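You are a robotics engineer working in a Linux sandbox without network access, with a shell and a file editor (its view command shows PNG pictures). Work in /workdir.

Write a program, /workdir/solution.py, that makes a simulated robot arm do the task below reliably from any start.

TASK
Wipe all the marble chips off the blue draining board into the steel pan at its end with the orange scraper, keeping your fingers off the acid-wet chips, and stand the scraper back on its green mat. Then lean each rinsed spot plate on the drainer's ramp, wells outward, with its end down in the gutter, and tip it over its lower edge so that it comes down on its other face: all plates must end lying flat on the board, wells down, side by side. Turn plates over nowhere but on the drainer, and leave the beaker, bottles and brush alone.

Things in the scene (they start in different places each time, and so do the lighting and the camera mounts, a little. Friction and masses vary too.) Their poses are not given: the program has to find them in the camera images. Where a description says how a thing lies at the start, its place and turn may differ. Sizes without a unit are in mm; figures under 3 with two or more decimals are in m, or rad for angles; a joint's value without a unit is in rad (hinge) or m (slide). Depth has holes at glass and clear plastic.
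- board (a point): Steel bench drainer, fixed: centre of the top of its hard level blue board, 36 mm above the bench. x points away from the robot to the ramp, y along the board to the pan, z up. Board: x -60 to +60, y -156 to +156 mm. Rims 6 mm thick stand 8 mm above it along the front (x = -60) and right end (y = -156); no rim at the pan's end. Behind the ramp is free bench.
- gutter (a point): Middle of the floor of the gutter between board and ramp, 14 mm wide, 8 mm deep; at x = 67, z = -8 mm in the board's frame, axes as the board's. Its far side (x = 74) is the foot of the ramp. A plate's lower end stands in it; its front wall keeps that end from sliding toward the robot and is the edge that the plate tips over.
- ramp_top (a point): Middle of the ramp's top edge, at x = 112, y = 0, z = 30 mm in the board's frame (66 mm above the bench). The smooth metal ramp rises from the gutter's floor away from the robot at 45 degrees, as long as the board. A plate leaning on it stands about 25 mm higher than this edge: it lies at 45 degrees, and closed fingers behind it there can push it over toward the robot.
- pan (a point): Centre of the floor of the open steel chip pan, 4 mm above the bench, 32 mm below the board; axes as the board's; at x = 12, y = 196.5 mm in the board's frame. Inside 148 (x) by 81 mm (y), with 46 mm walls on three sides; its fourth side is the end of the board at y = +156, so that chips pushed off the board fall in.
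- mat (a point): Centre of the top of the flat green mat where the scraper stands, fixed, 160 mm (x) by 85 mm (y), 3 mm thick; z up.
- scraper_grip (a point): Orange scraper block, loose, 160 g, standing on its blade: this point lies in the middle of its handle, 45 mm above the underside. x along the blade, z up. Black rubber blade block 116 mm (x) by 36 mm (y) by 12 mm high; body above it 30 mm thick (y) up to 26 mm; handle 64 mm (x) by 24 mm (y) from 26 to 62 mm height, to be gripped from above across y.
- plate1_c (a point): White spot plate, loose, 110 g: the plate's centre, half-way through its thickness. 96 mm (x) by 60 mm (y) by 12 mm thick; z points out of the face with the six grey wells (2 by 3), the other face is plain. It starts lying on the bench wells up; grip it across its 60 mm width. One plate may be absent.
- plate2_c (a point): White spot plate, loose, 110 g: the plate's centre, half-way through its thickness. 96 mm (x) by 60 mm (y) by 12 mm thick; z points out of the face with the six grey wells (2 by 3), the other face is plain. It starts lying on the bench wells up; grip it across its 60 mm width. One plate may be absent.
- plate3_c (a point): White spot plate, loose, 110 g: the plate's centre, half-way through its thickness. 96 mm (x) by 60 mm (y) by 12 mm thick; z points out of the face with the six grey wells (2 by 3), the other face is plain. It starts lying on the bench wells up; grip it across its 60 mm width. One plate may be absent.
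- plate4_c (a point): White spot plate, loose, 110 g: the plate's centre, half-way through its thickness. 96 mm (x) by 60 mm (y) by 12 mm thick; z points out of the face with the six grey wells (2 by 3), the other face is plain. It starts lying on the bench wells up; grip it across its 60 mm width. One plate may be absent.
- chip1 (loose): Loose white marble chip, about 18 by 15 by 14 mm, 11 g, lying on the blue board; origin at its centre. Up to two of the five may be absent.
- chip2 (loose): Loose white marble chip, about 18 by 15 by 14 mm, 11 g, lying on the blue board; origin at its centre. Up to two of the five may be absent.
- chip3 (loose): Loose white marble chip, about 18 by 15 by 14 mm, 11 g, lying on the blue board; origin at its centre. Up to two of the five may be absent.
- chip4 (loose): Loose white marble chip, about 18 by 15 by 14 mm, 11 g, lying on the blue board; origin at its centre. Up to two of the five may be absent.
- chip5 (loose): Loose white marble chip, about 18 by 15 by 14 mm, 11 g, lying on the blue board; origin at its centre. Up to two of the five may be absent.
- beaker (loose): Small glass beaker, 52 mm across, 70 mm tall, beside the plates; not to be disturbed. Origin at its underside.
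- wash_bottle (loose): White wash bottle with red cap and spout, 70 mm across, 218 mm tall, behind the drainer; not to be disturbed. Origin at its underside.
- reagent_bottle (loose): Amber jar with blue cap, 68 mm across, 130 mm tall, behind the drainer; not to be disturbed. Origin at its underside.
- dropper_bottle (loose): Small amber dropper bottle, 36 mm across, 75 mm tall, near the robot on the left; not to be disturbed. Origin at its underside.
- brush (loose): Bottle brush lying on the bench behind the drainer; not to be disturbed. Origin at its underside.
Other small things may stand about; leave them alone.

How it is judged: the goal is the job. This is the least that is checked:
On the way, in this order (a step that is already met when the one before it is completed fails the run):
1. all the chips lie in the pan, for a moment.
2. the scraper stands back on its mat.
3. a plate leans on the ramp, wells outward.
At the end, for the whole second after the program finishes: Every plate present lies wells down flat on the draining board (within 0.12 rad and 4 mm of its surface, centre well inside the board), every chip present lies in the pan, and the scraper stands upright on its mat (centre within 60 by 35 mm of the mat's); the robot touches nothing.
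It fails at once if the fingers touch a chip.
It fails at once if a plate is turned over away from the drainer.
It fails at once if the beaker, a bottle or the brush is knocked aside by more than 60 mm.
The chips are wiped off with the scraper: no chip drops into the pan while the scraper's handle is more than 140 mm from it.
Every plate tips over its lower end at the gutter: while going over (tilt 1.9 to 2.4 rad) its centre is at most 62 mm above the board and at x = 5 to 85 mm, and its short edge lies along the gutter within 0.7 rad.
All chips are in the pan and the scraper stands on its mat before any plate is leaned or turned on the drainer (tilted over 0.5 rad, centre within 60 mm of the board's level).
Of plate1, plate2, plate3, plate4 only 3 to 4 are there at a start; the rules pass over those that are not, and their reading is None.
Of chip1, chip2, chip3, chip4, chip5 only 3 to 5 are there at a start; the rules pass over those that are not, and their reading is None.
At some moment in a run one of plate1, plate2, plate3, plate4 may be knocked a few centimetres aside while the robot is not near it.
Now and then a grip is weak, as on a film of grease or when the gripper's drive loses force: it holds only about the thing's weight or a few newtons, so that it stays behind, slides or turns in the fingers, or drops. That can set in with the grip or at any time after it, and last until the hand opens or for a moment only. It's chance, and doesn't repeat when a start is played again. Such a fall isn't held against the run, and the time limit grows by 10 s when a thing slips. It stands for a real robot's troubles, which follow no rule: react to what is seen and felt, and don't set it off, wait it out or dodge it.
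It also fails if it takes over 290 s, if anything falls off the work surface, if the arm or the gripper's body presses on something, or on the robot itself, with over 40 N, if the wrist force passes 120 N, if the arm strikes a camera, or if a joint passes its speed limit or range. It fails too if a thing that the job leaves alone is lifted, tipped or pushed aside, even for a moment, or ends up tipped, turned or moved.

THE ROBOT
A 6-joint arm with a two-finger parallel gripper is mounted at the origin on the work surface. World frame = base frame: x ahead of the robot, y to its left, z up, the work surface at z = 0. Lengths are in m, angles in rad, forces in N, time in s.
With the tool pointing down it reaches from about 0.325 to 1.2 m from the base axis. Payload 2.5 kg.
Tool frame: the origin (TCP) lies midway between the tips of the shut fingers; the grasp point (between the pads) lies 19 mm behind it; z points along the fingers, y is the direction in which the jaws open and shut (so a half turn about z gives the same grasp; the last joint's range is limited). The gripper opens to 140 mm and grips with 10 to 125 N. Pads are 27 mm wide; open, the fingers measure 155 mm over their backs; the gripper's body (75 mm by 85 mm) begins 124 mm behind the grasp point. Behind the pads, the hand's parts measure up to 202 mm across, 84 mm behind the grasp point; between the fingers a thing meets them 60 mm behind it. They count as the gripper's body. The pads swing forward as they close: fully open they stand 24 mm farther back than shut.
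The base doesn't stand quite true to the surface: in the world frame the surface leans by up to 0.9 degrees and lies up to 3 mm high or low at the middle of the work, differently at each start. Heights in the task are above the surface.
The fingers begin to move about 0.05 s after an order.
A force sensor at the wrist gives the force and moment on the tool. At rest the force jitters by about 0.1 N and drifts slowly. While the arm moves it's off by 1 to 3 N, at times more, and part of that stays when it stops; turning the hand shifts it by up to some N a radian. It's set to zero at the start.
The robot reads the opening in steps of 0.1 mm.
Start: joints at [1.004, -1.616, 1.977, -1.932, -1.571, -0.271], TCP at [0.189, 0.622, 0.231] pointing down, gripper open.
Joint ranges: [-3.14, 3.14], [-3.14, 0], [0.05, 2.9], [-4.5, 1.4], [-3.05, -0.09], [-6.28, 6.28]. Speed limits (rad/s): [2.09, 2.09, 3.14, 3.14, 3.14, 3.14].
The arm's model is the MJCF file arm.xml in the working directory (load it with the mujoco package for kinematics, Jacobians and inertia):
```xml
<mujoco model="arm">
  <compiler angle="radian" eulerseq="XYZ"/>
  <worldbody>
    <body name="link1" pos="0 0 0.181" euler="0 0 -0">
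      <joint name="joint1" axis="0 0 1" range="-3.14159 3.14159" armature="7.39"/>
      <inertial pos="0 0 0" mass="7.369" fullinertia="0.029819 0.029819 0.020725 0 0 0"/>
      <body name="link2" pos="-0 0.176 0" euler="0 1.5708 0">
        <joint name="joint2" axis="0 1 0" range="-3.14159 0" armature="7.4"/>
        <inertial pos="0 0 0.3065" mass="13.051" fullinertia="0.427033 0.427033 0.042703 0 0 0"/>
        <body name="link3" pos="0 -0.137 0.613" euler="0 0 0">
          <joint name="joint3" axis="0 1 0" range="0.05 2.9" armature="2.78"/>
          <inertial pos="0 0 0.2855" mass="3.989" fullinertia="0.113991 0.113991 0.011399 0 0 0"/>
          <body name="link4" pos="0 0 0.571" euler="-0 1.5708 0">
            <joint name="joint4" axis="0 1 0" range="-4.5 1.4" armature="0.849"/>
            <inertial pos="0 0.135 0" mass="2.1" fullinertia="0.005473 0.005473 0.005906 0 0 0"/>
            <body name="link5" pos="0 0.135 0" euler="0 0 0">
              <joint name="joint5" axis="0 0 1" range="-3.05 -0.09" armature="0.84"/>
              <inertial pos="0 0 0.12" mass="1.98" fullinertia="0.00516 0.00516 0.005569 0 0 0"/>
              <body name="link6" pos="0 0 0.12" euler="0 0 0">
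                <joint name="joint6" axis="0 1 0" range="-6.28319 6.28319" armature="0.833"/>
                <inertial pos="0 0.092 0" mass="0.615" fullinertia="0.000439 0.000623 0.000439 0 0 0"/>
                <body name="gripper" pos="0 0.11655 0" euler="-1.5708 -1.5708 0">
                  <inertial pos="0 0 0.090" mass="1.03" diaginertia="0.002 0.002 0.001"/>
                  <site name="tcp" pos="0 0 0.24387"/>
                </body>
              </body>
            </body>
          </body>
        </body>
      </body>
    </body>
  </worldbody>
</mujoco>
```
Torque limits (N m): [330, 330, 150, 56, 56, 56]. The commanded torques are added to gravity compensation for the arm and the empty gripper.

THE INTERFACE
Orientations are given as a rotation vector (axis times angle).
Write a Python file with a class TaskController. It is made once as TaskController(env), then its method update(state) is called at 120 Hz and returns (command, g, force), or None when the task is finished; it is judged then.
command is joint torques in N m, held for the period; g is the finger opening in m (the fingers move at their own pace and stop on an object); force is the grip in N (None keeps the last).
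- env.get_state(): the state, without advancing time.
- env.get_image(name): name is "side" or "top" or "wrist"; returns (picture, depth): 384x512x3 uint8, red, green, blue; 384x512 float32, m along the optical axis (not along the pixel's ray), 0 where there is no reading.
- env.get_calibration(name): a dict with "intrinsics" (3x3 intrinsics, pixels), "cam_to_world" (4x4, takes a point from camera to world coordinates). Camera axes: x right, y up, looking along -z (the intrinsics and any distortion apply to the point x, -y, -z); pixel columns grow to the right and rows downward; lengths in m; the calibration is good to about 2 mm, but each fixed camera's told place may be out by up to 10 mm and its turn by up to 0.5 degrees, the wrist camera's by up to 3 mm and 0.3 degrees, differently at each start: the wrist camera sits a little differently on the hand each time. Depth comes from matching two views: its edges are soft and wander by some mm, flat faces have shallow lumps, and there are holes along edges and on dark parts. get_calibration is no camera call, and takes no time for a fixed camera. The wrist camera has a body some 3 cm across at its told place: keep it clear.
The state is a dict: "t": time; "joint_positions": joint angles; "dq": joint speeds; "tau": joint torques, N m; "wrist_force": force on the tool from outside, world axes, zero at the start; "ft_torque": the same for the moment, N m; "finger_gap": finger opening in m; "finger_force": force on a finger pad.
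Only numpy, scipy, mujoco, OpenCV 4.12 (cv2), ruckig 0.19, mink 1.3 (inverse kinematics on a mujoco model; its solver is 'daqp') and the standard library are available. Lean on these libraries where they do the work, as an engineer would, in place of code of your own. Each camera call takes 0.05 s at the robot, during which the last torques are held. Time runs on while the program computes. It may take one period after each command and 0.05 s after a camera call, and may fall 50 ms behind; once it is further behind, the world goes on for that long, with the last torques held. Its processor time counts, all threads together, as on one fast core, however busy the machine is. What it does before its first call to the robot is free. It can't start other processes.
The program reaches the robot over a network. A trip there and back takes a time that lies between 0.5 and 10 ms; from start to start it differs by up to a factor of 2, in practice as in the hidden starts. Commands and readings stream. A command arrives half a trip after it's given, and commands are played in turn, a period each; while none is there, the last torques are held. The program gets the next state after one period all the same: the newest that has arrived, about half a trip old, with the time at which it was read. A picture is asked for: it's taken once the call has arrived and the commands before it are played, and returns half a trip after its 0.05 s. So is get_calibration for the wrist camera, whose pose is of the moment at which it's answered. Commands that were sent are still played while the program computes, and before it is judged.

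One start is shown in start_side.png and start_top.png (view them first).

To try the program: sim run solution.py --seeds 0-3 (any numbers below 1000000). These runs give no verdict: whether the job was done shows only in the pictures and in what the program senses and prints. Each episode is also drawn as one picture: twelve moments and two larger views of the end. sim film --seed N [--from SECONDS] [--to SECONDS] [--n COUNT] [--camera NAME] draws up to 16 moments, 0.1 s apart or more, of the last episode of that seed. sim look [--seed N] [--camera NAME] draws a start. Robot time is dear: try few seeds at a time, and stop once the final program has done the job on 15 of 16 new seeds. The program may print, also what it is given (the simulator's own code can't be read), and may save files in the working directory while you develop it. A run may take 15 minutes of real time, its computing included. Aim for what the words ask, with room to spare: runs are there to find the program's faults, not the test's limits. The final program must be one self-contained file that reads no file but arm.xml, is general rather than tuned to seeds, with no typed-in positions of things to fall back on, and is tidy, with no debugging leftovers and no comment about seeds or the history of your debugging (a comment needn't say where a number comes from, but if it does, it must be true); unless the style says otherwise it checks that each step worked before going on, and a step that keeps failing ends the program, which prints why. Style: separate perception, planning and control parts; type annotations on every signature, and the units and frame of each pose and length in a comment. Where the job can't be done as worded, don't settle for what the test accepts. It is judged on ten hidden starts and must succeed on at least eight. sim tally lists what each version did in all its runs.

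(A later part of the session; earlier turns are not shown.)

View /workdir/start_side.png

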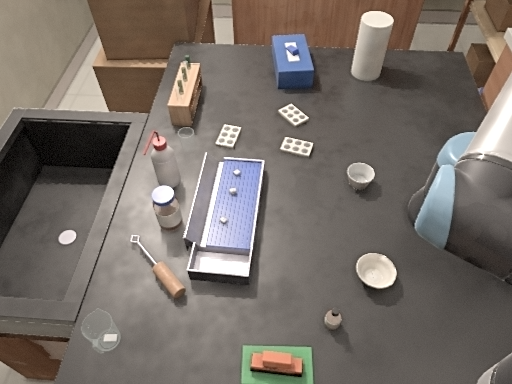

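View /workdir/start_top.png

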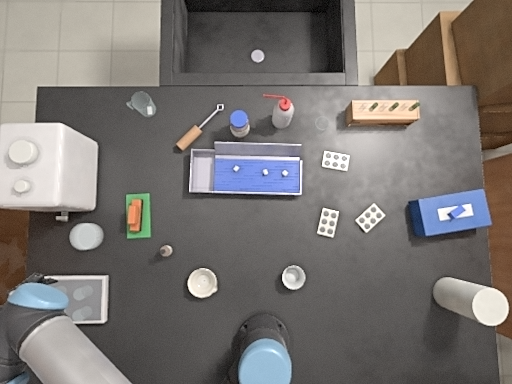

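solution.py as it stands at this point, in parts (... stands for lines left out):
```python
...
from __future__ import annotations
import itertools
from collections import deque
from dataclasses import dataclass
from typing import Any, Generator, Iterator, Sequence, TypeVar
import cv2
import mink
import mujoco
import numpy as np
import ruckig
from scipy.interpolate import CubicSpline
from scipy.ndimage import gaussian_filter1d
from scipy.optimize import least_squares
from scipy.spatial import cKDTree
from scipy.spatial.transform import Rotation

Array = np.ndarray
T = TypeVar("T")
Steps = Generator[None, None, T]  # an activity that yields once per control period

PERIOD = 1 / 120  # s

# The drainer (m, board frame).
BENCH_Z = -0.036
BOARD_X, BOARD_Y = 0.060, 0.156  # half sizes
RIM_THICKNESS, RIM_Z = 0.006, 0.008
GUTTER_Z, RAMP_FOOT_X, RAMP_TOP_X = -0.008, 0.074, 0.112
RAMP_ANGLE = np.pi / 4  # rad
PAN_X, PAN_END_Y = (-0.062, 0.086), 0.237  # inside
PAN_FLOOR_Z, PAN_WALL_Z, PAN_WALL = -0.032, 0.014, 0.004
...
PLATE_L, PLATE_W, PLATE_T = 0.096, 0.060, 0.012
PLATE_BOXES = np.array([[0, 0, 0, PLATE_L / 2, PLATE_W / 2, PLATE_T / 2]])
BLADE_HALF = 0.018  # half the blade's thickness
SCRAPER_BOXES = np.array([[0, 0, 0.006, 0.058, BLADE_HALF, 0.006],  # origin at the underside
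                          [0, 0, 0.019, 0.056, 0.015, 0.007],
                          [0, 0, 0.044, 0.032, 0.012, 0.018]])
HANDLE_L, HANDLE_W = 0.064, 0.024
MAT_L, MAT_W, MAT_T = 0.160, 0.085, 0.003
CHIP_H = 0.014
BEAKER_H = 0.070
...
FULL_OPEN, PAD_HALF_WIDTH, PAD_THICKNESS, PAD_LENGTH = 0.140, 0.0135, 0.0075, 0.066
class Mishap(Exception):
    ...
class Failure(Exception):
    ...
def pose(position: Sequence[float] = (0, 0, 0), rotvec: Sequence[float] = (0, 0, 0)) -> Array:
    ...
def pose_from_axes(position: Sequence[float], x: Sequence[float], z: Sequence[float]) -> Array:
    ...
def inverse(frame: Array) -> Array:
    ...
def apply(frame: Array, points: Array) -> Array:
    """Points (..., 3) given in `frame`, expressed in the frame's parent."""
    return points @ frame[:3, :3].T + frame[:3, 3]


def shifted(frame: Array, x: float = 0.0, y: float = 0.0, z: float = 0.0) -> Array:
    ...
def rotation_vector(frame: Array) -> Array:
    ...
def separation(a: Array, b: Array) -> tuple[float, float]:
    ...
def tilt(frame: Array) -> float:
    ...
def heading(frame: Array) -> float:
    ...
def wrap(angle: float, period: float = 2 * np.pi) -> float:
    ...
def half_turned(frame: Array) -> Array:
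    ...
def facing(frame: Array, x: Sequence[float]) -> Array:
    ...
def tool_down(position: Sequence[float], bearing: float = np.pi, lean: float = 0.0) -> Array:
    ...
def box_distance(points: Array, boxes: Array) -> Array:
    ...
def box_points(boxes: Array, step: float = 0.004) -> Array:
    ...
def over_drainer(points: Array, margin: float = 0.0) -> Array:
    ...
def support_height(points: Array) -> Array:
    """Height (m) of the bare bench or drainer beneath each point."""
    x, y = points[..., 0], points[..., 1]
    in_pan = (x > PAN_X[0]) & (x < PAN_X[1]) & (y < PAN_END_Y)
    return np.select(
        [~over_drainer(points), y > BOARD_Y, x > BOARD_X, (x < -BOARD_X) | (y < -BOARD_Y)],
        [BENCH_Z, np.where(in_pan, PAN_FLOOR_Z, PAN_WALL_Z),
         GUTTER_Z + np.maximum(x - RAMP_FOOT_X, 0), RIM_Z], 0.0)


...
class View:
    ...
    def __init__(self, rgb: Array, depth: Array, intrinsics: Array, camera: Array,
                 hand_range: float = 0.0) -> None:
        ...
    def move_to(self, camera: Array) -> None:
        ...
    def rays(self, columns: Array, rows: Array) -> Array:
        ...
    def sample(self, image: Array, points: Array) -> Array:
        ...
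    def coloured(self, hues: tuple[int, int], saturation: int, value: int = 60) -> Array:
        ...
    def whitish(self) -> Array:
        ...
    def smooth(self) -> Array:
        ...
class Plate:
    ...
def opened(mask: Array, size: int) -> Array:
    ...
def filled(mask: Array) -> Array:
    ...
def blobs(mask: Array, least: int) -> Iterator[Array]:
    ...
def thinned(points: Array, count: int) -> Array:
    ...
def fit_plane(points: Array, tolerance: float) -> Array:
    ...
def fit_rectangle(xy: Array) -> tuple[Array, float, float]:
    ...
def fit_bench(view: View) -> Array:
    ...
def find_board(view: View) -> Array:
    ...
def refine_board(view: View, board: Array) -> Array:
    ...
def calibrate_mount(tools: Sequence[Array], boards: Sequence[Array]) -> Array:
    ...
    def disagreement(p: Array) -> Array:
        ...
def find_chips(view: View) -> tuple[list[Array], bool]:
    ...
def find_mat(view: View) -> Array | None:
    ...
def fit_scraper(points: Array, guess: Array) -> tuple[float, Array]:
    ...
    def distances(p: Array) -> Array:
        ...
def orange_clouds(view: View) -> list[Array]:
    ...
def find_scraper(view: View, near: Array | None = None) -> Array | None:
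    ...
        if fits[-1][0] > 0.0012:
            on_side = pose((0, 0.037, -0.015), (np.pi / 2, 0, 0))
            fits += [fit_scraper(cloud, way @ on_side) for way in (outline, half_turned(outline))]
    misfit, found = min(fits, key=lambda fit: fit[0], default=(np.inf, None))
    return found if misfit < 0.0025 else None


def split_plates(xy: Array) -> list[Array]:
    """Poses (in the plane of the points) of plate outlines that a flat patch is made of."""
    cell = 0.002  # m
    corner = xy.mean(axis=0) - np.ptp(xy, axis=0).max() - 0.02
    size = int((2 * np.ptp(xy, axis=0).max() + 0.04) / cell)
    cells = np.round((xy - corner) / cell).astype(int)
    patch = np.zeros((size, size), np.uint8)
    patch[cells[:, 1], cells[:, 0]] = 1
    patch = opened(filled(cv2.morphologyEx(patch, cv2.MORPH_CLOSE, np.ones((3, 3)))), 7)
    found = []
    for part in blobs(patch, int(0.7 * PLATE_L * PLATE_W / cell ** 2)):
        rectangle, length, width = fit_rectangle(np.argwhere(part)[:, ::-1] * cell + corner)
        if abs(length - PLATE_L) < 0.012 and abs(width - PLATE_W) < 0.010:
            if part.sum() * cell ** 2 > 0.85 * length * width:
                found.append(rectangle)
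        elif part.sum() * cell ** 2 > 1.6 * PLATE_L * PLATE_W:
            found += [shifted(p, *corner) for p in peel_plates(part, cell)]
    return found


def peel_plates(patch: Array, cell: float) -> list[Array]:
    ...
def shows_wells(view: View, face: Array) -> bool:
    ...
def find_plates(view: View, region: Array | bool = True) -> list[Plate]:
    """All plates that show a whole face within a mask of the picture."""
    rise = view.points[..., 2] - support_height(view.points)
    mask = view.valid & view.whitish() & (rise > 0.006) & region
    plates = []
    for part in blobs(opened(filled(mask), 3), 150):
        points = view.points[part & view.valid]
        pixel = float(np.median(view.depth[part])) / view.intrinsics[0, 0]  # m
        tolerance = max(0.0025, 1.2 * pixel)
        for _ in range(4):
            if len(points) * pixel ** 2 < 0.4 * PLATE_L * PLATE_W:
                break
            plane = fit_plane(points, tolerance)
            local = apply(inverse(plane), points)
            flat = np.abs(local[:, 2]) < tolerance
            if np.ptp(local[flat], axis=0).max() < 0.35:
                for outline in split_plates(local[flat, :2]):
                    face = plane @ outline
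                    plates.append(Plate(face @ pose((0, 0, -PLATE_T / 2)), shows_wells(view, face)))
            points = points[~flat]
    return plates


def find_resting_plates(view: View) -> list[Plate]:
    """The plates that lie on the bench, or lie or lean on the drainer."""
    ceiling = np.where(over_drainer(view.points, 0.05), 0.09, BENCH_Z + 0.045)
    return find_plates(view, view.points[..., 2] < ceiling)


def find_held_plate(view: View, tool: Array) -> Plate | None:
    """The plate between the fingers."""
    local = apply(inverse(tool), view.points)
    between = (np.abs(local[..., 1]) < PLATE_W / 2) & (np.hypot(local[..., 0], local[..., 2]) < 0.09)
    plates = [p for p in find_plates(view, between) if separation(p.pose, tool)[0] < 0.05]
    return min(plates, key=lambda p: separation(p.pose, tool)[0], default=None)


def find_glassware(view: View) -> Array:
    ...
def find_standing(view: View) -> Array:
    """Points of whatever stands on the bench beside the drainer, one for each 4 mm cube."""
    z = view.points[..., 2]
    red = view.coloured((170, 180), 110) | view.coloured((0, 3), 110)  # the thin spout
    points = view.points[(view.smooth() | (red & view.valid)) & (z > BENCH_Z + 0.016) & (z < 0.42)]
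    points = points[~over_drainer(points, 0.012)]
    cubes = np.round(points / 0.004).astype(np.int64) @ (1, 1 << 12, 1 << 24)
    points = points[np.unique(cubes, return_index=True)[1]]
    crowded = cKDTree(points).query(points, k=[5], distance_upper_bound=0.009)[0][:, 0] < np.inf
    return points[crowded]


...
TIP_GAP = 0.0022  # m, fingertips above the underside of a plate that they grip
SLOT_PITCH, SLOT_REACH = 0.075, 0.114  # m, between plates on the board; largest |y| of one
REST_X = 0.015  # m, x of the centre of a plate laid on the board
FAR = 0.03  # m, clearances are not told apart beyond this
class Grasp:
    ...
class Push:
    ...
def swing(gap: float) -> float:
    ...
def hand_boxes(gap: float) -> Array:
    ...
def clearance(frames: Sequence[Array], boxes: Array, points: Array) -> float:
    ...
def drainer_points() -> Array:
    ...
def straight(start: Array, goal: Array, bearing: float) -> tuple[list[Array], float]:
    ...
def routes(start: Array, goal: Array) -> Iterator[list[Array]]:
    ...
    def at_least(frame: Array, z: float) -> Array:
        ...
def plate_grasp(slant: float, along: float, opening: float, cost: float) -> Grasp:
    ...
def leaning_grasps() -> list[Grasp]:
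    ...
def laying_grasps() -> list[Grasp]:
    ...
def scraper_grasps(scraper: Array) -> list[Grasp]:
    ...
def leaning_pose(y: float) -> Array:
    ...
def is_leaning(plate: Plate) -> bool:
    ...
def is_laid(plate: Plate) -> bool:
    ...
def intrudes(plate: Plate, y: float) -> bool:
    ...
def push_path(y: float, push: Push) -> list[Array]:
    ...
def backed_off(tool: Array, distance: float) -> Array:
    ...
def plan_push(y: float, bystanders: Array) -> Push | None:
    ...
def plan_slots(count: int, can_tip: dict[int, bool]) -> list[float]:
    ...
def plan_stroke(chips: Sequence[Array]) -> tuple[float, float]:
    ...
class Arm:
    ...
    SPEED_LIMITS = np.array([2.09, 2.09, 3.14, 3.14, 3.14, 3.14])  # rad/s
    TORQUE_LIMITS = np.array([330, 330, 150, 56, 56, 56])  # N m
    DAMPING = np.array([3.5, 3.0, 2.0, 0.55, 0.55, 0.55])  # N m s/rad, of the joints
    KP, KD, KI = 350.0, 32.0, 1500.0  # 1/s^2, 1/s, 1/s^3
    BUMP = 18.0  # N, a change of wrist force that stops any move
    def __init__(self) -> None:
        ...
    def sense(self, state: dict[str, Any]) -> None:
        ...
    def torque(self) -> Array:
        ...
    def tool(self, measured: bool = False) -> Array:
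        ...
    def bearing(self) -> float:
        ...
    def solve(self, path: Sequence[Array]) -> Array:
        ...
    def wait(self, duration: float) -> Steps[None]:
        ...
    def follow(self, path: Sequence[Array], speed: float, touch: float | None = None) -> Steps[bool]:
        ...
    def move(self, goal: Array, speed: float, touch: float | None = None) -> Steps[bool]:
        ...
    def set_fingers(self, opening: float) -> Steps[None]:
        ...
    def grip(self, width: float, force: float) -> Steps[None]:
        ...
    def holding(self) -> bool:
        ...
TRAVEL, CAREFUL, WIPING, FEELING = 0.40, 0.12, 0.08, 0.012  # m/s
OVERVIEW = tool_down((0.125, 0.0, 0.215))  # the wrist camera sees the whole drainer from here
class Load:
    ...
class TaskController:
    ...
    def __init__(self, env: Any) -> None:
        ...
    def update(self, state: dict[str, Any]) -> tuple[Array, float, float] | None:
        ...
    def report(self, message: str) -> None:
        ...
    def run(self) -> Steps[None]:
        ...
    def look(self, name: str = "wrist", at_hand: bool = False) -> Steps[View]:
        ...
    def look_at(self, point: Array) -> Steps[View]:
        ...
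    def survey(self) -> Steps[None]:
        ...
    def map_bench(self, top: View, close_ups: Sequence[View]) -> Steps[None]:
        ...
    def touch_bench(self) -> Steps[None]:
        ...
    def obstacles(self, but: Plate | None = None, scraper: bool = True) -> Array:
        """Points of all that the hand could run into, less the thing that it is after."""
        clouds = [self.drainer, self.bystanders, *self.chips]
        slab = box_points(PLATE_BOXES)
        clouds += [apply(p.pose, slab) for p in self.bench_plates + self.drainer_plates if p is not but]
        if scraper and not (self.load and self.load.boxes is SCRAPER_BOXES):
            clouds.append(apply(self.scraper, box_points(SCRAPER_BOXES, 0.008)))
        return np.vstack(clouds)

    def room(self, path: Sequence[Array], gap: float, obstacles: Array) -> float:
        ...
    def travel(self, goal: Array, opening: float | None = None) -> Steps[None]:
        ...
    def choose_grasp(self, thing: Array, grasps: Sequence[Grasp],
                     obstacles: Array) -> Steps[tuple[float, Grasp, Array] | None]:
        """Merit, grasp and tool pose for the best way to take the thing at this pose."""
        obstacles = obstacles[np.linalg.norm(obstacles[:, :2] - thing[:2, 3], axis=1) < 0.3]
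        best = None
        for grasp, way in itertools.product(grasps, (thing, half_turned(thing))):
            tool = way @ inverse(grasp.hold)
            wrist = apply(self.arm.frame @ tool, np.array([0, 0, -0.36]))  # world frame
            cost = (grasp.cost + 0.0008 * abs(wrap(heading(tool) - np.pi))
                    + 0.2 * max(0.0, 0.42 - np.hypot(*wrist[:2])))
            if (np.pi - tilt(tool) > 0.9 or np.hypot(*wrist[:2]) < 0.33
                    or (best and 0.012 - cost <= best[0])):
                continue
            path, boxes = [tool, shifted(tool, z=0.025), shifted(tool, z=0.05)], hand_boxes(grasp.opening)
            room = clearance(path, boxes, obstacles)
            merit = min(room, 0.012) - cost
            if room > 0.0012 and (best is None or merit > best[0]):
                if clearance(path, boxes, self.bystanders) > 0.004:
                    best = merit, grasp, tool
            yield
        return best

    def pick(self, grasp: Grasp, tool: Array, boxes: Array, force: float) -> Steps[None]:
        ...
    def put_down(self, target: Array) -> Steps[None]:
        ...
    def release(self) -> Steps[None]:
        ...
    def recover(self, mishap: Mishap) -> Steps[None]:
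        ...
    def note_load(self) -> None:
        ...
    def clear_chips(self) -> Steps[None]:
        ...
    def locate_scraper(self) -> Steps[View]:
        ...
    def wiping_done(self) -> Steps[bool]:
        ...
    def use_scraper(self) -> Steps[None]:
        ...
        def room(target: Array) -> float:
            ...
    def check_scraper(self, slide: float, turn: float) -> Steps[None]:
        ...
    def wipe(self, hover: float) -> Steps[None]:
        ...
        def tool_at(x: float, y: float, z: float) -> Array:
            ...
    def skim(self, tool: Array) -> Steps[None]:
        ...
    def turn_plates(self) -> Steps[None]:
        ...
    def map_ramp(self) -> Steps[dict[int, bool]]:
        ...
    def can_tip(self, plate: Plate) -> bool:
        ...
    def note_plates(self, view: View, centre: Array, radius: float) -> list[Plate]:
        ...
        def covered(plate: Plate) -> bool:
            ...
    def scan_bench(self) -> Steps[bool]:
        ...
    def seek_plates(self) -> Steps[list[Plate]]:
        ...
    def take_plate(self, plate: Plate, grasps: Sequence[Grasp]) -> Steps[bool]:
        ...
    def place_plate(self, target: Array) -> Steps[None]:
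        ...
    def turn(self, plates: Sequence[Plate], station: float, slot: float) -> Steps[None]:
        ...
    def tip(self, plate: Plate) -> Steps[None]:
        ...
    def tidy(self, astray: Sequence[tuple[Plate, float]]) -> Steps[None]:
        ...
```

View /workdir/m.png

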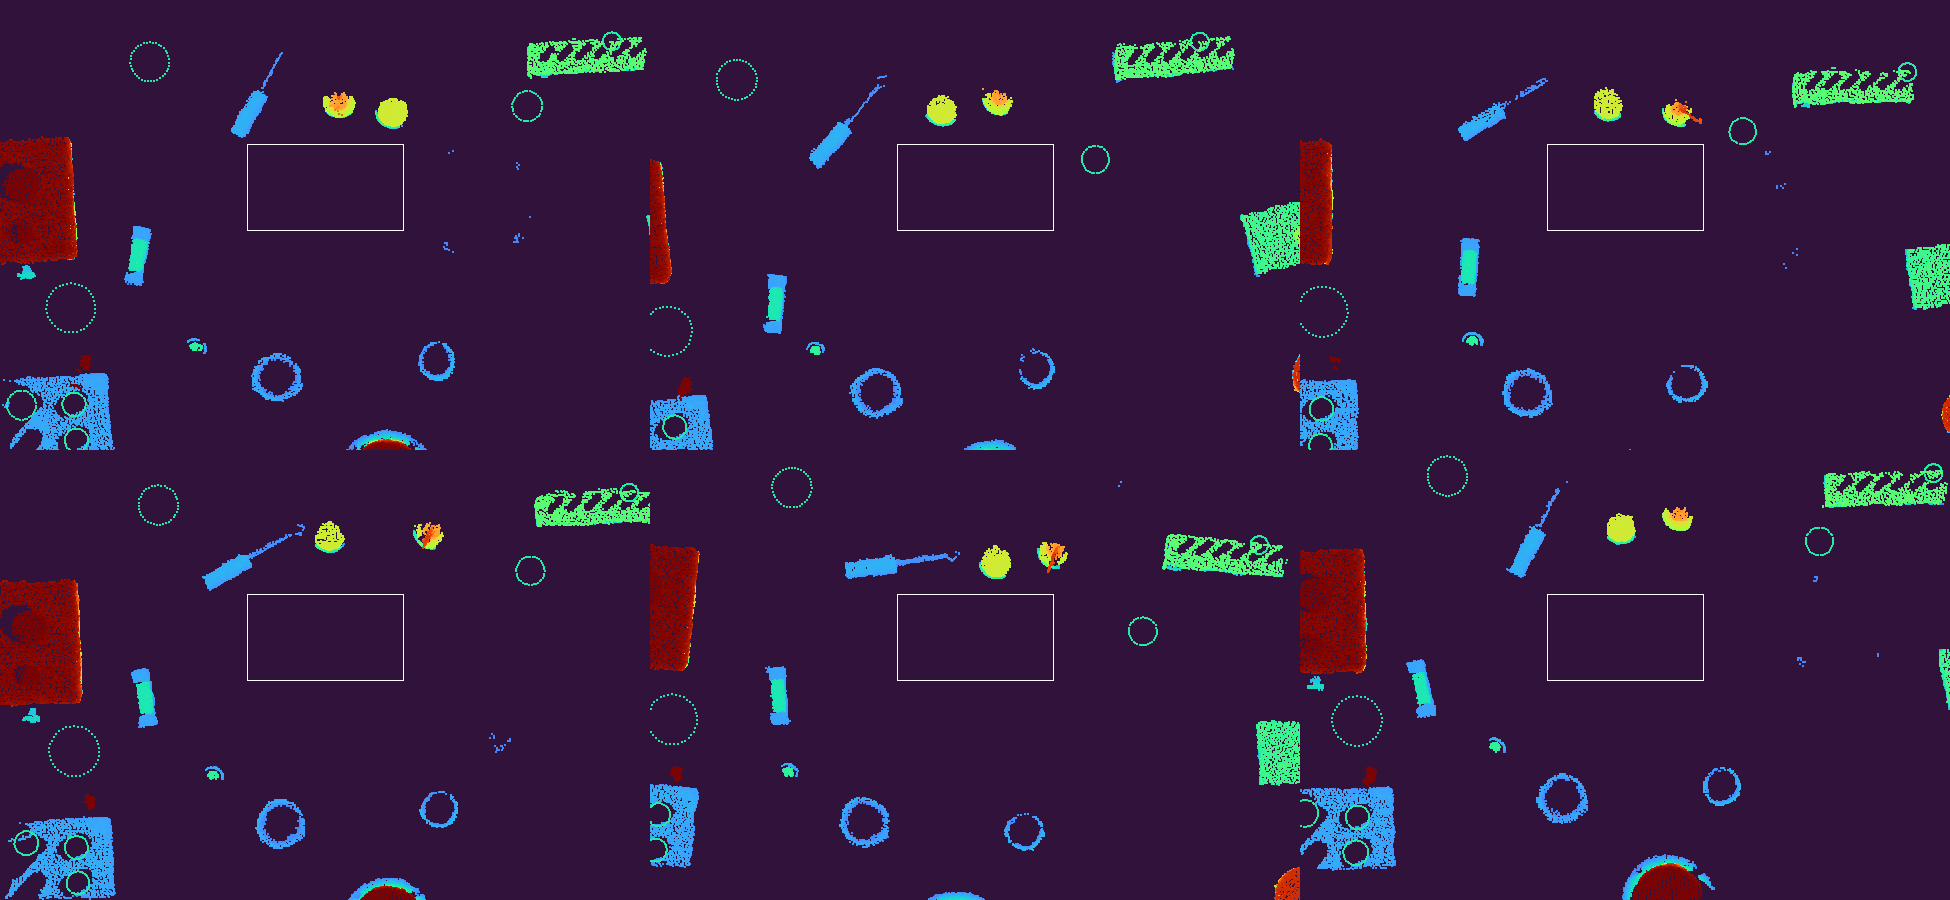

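```bash
cd /workdir; python - <<'E'
s=open('solution.py').read()
def rep(a,b):
    global s
    assert s.count(a)==1,a
    s=s.replace(a,b)
rep('''    return points @ frame[:3, :3].T + frame[:3, 3]
''','''    moved = cv2.transform(np.ascontiguousarray(points).reshape(-1, 1, 3), frame[:3])
    return moved.reshape(points.shape) if points.size else points
''')
rep('''def split_plates(xy: Array) -> list[Array]:
    """Poses (in the plane of the points) of plate outlines that a flat patch is made of."""
    cell = 0.002  # m
''','''def split_plates(xy: Array, spacing: float) -> list[Array]:
    """Plate outlines, as poses in the plane, in a flat patch of points `spacing` (m) apart."""
    cell = 0.002  # m
    seam = 3 + 2 * int(spacing / cell + 0.3)  # cells
''')
rep("np.ones((3, 3)))), 7)","np.ones((seam, seam)))), 7)")
rep('''abs(length - PLATE_L) < 0.012 and abs(width - PLATE_W) < 0.010:
            if part.sum() * cell ** 2 > 0.85''','''max(abs(length - PLATE_L), abs(width - PLATE_W)) < 0.007 + 2 * spacing:
            if part.sum() * cell ** 2 > 0.8''')
rep("split_plates(local[flat, :2])","split_plates(local[flat, :2], pixel)")
rep("(rise > 0.006) & region","(rise > 0.0055) & region")
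rep('''    return find_plates(view, view.points[..., 2] < ceiling)
''','''    underside = box_points(PLATE_BOXES, 0.012)
    plates = []
    for plate in find_plates(view, view.points[..., 2] < ceiling):
        points = apply(plate.pose, underside)
        if (points[:, 2] - support_height(points)).min() < PLATE_T + 0.003:
            plates.append(plate)
    return plates
''')
s=s.replace("underside = box_points","slab = box_points").replace("apply(plate.pose, underside)","apply(plate.pose, slab)")
rep("(z > BENCH_Z + 0.016)","(z > BENCH_Z + 0.020)")
rep("PERIOD = 1 / 120  # s\n","PERIOD = 1 / 120  # s\ncv2.setNumThreads(1)  # processor time is counted over all threads\n")
rep('''    return np.select(
        [~over_drainer(points), y > BOARD_Y, x > BOARD_X, (x < -BOARD_X) | (y < -BOARD_Y)],
        [BENCH_Z, np.where(in_pan, PAN_FLOOR_Z, PAN_WALL_Z),
         GUTTER_Z + np.maximum(x - RAMP_FOOT_X, 0), RIM_Z], 0.0)''','''    return np.select(
        [~over_drainer(points), (y > BOARD_Y) & in_pan, y > BOARD_Y, x > BOARD_X,
         (x < -BOARD_X) | (y < -BOARD_Y)],
        [BENCH_Z, PAN_FLOOR_Z, PAN_WALL_Z, GUTTER_Z + np.maximum(x - RAMP_FOOT_X, 0), RIM_Z], 0.0)''')
rep("apply(inverse(tool), view.points)\n    between","apply(inverse(tool), view.points)\n    between")
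rep('np.array([0, 0, -0.36])','np.array([0.0, 0.0, -0.36])')
open('solution.py','w').write(s)
E
sed -i 's/time.time()/time.process_time()/g; s/TT\[f.__name__\]=max(TT.get(f.__name__,0),round((time.process_time()-t)\*1e3))/TT.setdefault(f.__name__,[]).append(round((time.process_time()-t)*1e3))/' dev/off.py; python dev/off.py | grep -v scr | cut -c1-900
cat > dev/hook.py <<'E'

import pickle as _pk, traceback as _tb
_Base=TaskController
def _S(p): return np.round(np.r_[p[:3,3]*1e3,np.degrees([tilt(p),heading(p)])],1).tolist()
class TaskController(_Base):
    def __init__(s,env):
        s.V=[];s.L=[];s.id=None;super().__init__(env)
    def look(s,name='wrist',at_hand=False):
        v=yield from super().look(name,at_hand)
        if s.id is None: s.id=int(v.rgb.sum())%100000; print('id',s.id)
        s.V.append(dict(t=s.arm.state['t'],n=name,rgb=v.rgb,d=v.depth,K=v.intrinsics,cam=v.camera,tool=s.arm.tool(True),hand=at_hand))
        return v
    def note_plates(s,*a):
        r=super().note_plates(*a)
        if VERB: s.report('   seen '+str([(_S(p.pose),p.wells_seen) for p in r]))
        else: s.last=[(_S(p.pose),p.wells_seen) for p in r]
        return r
    def put_down(s,t):
        if VERB: s.report('   hold shift '+str(_S(inverse(s.load.grasp.hold)@s.load.hold)))
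        s.tg=t
        yield from super().put_down(t)
    def release(s):
        if VERB and hasattr(s,'tg'): s.report('   release off target '+str(_S(inverse(s.tg)@s.arm.tool(True)@s.load.hold)))
        yield from super().release()
    def pick(s,g,t,b,f):
        if VERB: s.report(f'   pick {_S(t)} open {g.opening} cost {g.cost:.4f}')
        yield from super().pick(g,t,b,f)
    def skim(s,t):
        yield from super().skim(t)
        if VERB: s.report('   skim '+str(_S(s.arm.tool()@s.load.hold)))
    def touch_bench(s):
        z=s.arm.frame[2,3]
        yield from super().touch_bench()
        print('touch dz',round((s.arm.frame[2,3]-z)*1e3,1),'board',_S(s.arm.frame))
    def map_ramp(s):
        r=yield from super().map_ramp(); print(''.join('.X'[not v] for v in r.values()),plan_slots(max(3,len(s.bench_plates)),r)); return r
    def update(s,st):
        try: r=super().update(st)
        except Exception: print(_tb.format_exc()); r=None
        s.L.append(np.r_[st['t'],st['joint_positions'],s.arm.q,st['wrist_force'],st['finger_gap'],st['finger_force']])
        if r is None:
            if hasattr(s,'last'): print('last',s.last)
            _pk.dump(dict(V=s.V,L=np.array(s.L),by=s.bystanders,frame=s.arm.frame),open(f'dev/r{s.id}.pkl','wb'))
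        return r
E
cat > dev/go.sh <<'E'
(cat solution.py; echo "VERB=${2:-1}"; cat dev/hook.py; [ -n "$3" ] && cat $3) > dev/logged.py
sim run dev/logged.py --seeds $1
E
time bash dev/go.sh 0
```

```text
dev/d13.pkl
[571.3  97.1  46.    0.4  -3.3] [571.   98.6  46.    0.4  -3.4] [563.7  89.5  37.    0.4  -3.2] [561.5  93.2  36.9   0.8  -3.2] [562.7  91.4  36.8   0.6  -3.2] [562.7  91.4  36.8   0.6  -3.2]
  plates [(array([ -77.8, -253. ,  -30. ,    1.6,   -1.3]), True), (array([ -61.3, -384.3,  -30. ,    0.8,  -64. ]), True), (array([  84.9, -415.2,  -30. ,    1.4,  -69.4]), True), (array([ 124.9, -275.8,  -30.2,    1.2,  -74.3]), True)]
  plates []
  plates [(array([ 124.3, -275.6,  -29.9,    0.2,  -75.6]), True), (array([ -63.2, -383.2,  -29.9,    0.1,  -67.5]), True), (array([ -77. , -250.6,  -29.9,    0.3,   -1.4]), True)]
  plates [(array([ -65.5, -386.2,  -29.9,    0.2,  -64.3]), True), (array([ -79.3, -252. ,  -29.9,    0.2,   -2.2]), True), (array([  81.3, -417.1,  -29.9,    0.1,  -67.9]), True), (array([ 122.8, -277.5,  -30. ,    0.4,  -75.2]), True)]
27940
dev/d21.pkl
[585.3 -14.1  46.3   0.4  -5.7] [584.6 -13.7  46.3   0.4  -5.8] [577.9 -24.1  36.5   0.9  -5.6] [575.3 -23.4  36.    0.9  -5.6] [576.6 -23.7  36.2   0.9  -5.6] [576.6 -23.7  36.3   0.9  -5.6]
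  plates [(array([ -75.6, -266.6,  -30.3,    1.1,   11.5]), True), (array([-147.4, -154.7,  -30.7,    1.6,    5.1]), True), (array([  12.8, -380.6,  -31.3,    1.2,  -42.2]), True)]
  plates []
  plates [(array([ -75.4, -265.5,  -29.9,    0.2,   11.6]), True)]
  plates [(array([-147.8, -155.9,  -29.9,    0.2,    2.7]), True), (array([ -77.8, -268.1,  -29.9,    0.2,   11.7]), True)]
27299
dev/d31.pkl
[607.9  10.3  40.4   1.3  -1.1] [607.9  11.6  40.4   1.3  -0.5] [598.7   6.   38.6   0.8  -0.6] [595.3  11.8  38.3   1.   -0.4] [597.1   8.9  38.5   0.9  -0.6] [597.1   8.9  38.5   0.9  -0.4]
  plates [(array([-238.7, -259.5,  -29.9,    0.4,  -48.1]), True), (array([-104.1, -337.4,  -30.1,    2.4,   14. ]), True), (array([  59.5, -295.3,  -30.1,    0.9,   44.1]), True)]
  plates []
  plates [(array([  60.6, -296.1,  -29.9,    0.2,   42.1]), True), (array([-106. , -334.9,  -29.9,    0.2,   19.2]), True)]
  plates [(array([-242.9, -259.6,  -29.8,    0. ,  -49.8]), True), (array([-107.8, -336. ,  -30. ,    0.1,   17.2]), True), (array([  59.2, -297.5,  -30. ,    0.1,   43.3]), True)]
26244
dev/d32.pkl
[555.  119.5  46.3   0.4  -1.3] [555.5 120.9  46.3   0.4  -2.4] [557.3 106.2  39.7   0.4  -2.6] [556.3 103.   39.5   0.5  -2.5] [556.8 104.6  39.7   0.4  -2.6] [556.8 104.6  39.6   0.4  -2.5]
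  plates [(array([-177.6, -365.1,  -29.7,    1.1,  -67.8]), True), (array([  -8.5, -452. ,  -31.2,    0.7,   51. ]), True), (array([  33.9, -317.4,  -30.8,    0.4,   -3.9]), True)]
  plates []
  plates [(array([  33.4, -317.7,  -30. ,    0.2,   -4.5]), True), (array([  -8.2, -450.1,  -29.8,    0.9,   51.4]), True)]
  plates [(array([-178.1, -365. ,  -29.8,    0.4,  -69.5]), True), (array([  32.6, -319.1,  -30. ,    0. ,   -4.4]), True)]
26109
dev/d35.pkl
[579.4  27.   44.8   0.6   6.1] [578.1  27.1  44.8   0.6   6.3] [578.   27.   34.7   0.6   6.5] [581.2  25.4  35.1   0.2   6.4] [579.6  26.2  34.8   0.4   6.5] [579.6  26.2  34.9   0.4   6.4]
  plates [(array([ -27.9, -274.9,  -31.3,    1.5,   30.5]), True), (array([ -96.1, -449.6,  -30.9,    1.1,   82.8]), True), (array([-204.4, -236.7,  -31. ,    2.6,  -80.6]), True)]
  plates []
  plates [(array([ -30. , -273.4,  -29.9,    0.3,   29.6]), True), (array([-205.1, -236.1,  -30. ,    0.3,  -79.2]), True)]
  plates [(array([-207.5, -236.8,  -29.8,    0.3,  -79.9]), True), (array([ -31.9, -274.8,  -29.9,    0.1,   30.1]), True)]
26323
dev/d36.pkl
[503.   74.1  41.9   0.8  -1.3] [504.   74.6  41.9   0.8  -1.1] [507.2  77.4  35.4   0.3  -1.4] [503.3  77.8  35.7   0.8  -1.2] [505.3  77.6  35.4   0.6  -1.4] [505.2  77.6  35.4   0.6  -1.2]
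  plates [(array([ 133.5, -370.4,  -29.9,    1.4,   80.6]), True), (array([  -4.4, -329.3,  -29.8,    2. ,   52.5]), True), (array([   2.5, -497. ,  -30.7,    2.2,  -69.3]), True), (array([ 171.9, -182.3,  -30.5,    0.5,   79.6]), True)]
  plates []
  plates [(array([ 175.3, -182.7,  -29.9,    0.2,   79.3]), True), (array([ 137.1, -371.2,  -29.8,    0.1,   78.3]), True), (array([  -1.6, -329.7,  -29.8,    0.1,   53.1]), True)]
  plates [(array([  -3.3, -331.6,  -29.9,    0.2,   53.1]), True), (array([ 134.7, -371.2,  -29.9,    0.3,   78.7]), True)]
27355
seed 0: ran (147.58 s, 0.78 s of it while the program computed)
  peaks (forces smoothed over 0.04 s; joint_speed as a share of its limit): {'wrist_N': 17.83, 'joint_speed': 0.6}
  printed:
    id 41804
    touch dz -2.9 board [544.5, 183.5, 39.8, 0.5, -6.3]
      12.6 s  found 5 chips and 3 plates
      13.9 s     pick [-161.7, 293.4, -2.8, 179.9, -173.2] open 0.046 cost 0.0000
      21.1 s  the scraper is not in the hand; looking again
      30.2 s     pick [-161.5, 293.2, -2.8, 179.9, -173.3] open 0.046 cost 0.0000
      37.8 s  the scraper is not in the hand; looking again
      46.8 s     pick [-163.1, 294.8, -2.8, 179.1, -173.1] open 0.046 cost 0.0000
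      56.6 s     skim [2.1, -135.0, -0.4, 0.0, -0.0]
      63.7 s     hold shift [3.9, 1.5, -0.5, 0.2, 0.4]
      66.2 s     release off target [-0.0, 0.0, -1.3, 0.0, 0.0]
      70.0 s  the chips are in the pan and the scraper is on its mat
    ............................................................................. [0.075, 0.0, -0.075]
      73.1 s     seen [([77.6, -616.5, -30.5, 0.1, -161.5], True)]
      73.1 s     pick [70.7, -618.8, -31.5, 154.8, -161.6] open 0.076 cost 0.0000
      80.0 s     hold shift [0.0, -0.0, 0.0, 0.0, -0.0]
      81.9 s     release off target [-0.3, 0.0, -0.5, 0.0, -0.0]
      83.9 s     seen [([99.1, 74.3, 27.1, 40.1, -178.6], True)]
      86.8 s  the hand met something in its way; looking again
      89.0 s     seen [([98.5, 74.9, 28.5, 35.1, -179.9], True), ([96.0, -293.4, -30.0, 0.1, -110.3], True)]
      89.0 s     pick [93.0, 74.9, 23.5, 170.1, 180.0] open 0.076 cost 0.0000
      93.8 s     hold shift [-1.3, 0.4, -1.6, 0.3, 0.6]
      95.8 s     release off target [-0.9, -0.0, -1.0, 0.0, -0.0]
      97.8 s     seen [([99.7, 74.5, 27.6, 40.0, 0.1], True)]
     100.7 s  the hand met something in its way; looking again
     102.9 s     seen [([98.9, 73.4, 28.7, 35.6, 0.8], True), ([95.7, -292.3, -30.0, 0.1, -110.9], True)]
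     102.9 s     pick [104.9, 73.5, 31.8, 169.6, -179.4] open 0.076 cost 0.0035
     107.6 s     hold shift [-1.2, -0.1, -1.9, 0.5, -0.8]
     109.7 s     release off target [-0.8, 0.1, -1.2, 0.0, -0.0]
     111.7 s     seen [([99.6, 75.3, 27.5, 40.0, 179.5], True)]
     114.5 s  the hand met something in its way; looking again
     116.7 s     seen [([99.0, 74.4, 28.8, 35.2, -179.8], True), ([96.5, -291.9, -30.0, 0.2, -111.4], True)]
     116.8 s     pick [105.0, 74.4, 31.9, 170.1, -179.8] open 0.076 cost 0.0035
     121.5 s     hold shift [-2.7, 0.2, -4.1, 5.7, -0.5]
     123.5 s     release off target [-0.9, 0.0, -1.0, 0.0, -0.0]
     125.4 s     seen [([99.3, 74.5, 27.3, 39.9, -0.1], True)]
     128.2 s  the hand met something in its way; looking again
     130.4 s     seen [([99.4, 74.0, 28.9, 36.6, -179.2], True), ([95.7, -292.1, -30.0, 0.2, 69.6], True)]
     133.5 s  the hand met something in its way; looking again
     135.7 s     seen [([99.5, 72.3, 28.6, 38.6, -179.7], True), ([95.9, -292.7, -30.0, 0.1, -110.4], True)]
     138.7 s  the hand met something in its way; looking again
     140.9 s     seen [([99.5, 72.5, 28.6, 38.4, -179.1], True), ([95.9, -292.4, -30.0, 0.2, 70.0], True)]
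     144.0 s  the hand met something in its way; looking again
     146.2 s     seen [([100.3, 72.8, 29.2, 38.5, 0.8], True), ([95.6, -292.6, -30.0, 0.3, -110.2], True)]
     146.2 s  giving up: the plates keep going wrong
seed 0 drawn, picture: /workdir/pics/film_8_0.png
1 run

real	5m37.731s
user	0m0.071s
sys	0m0.176s
```

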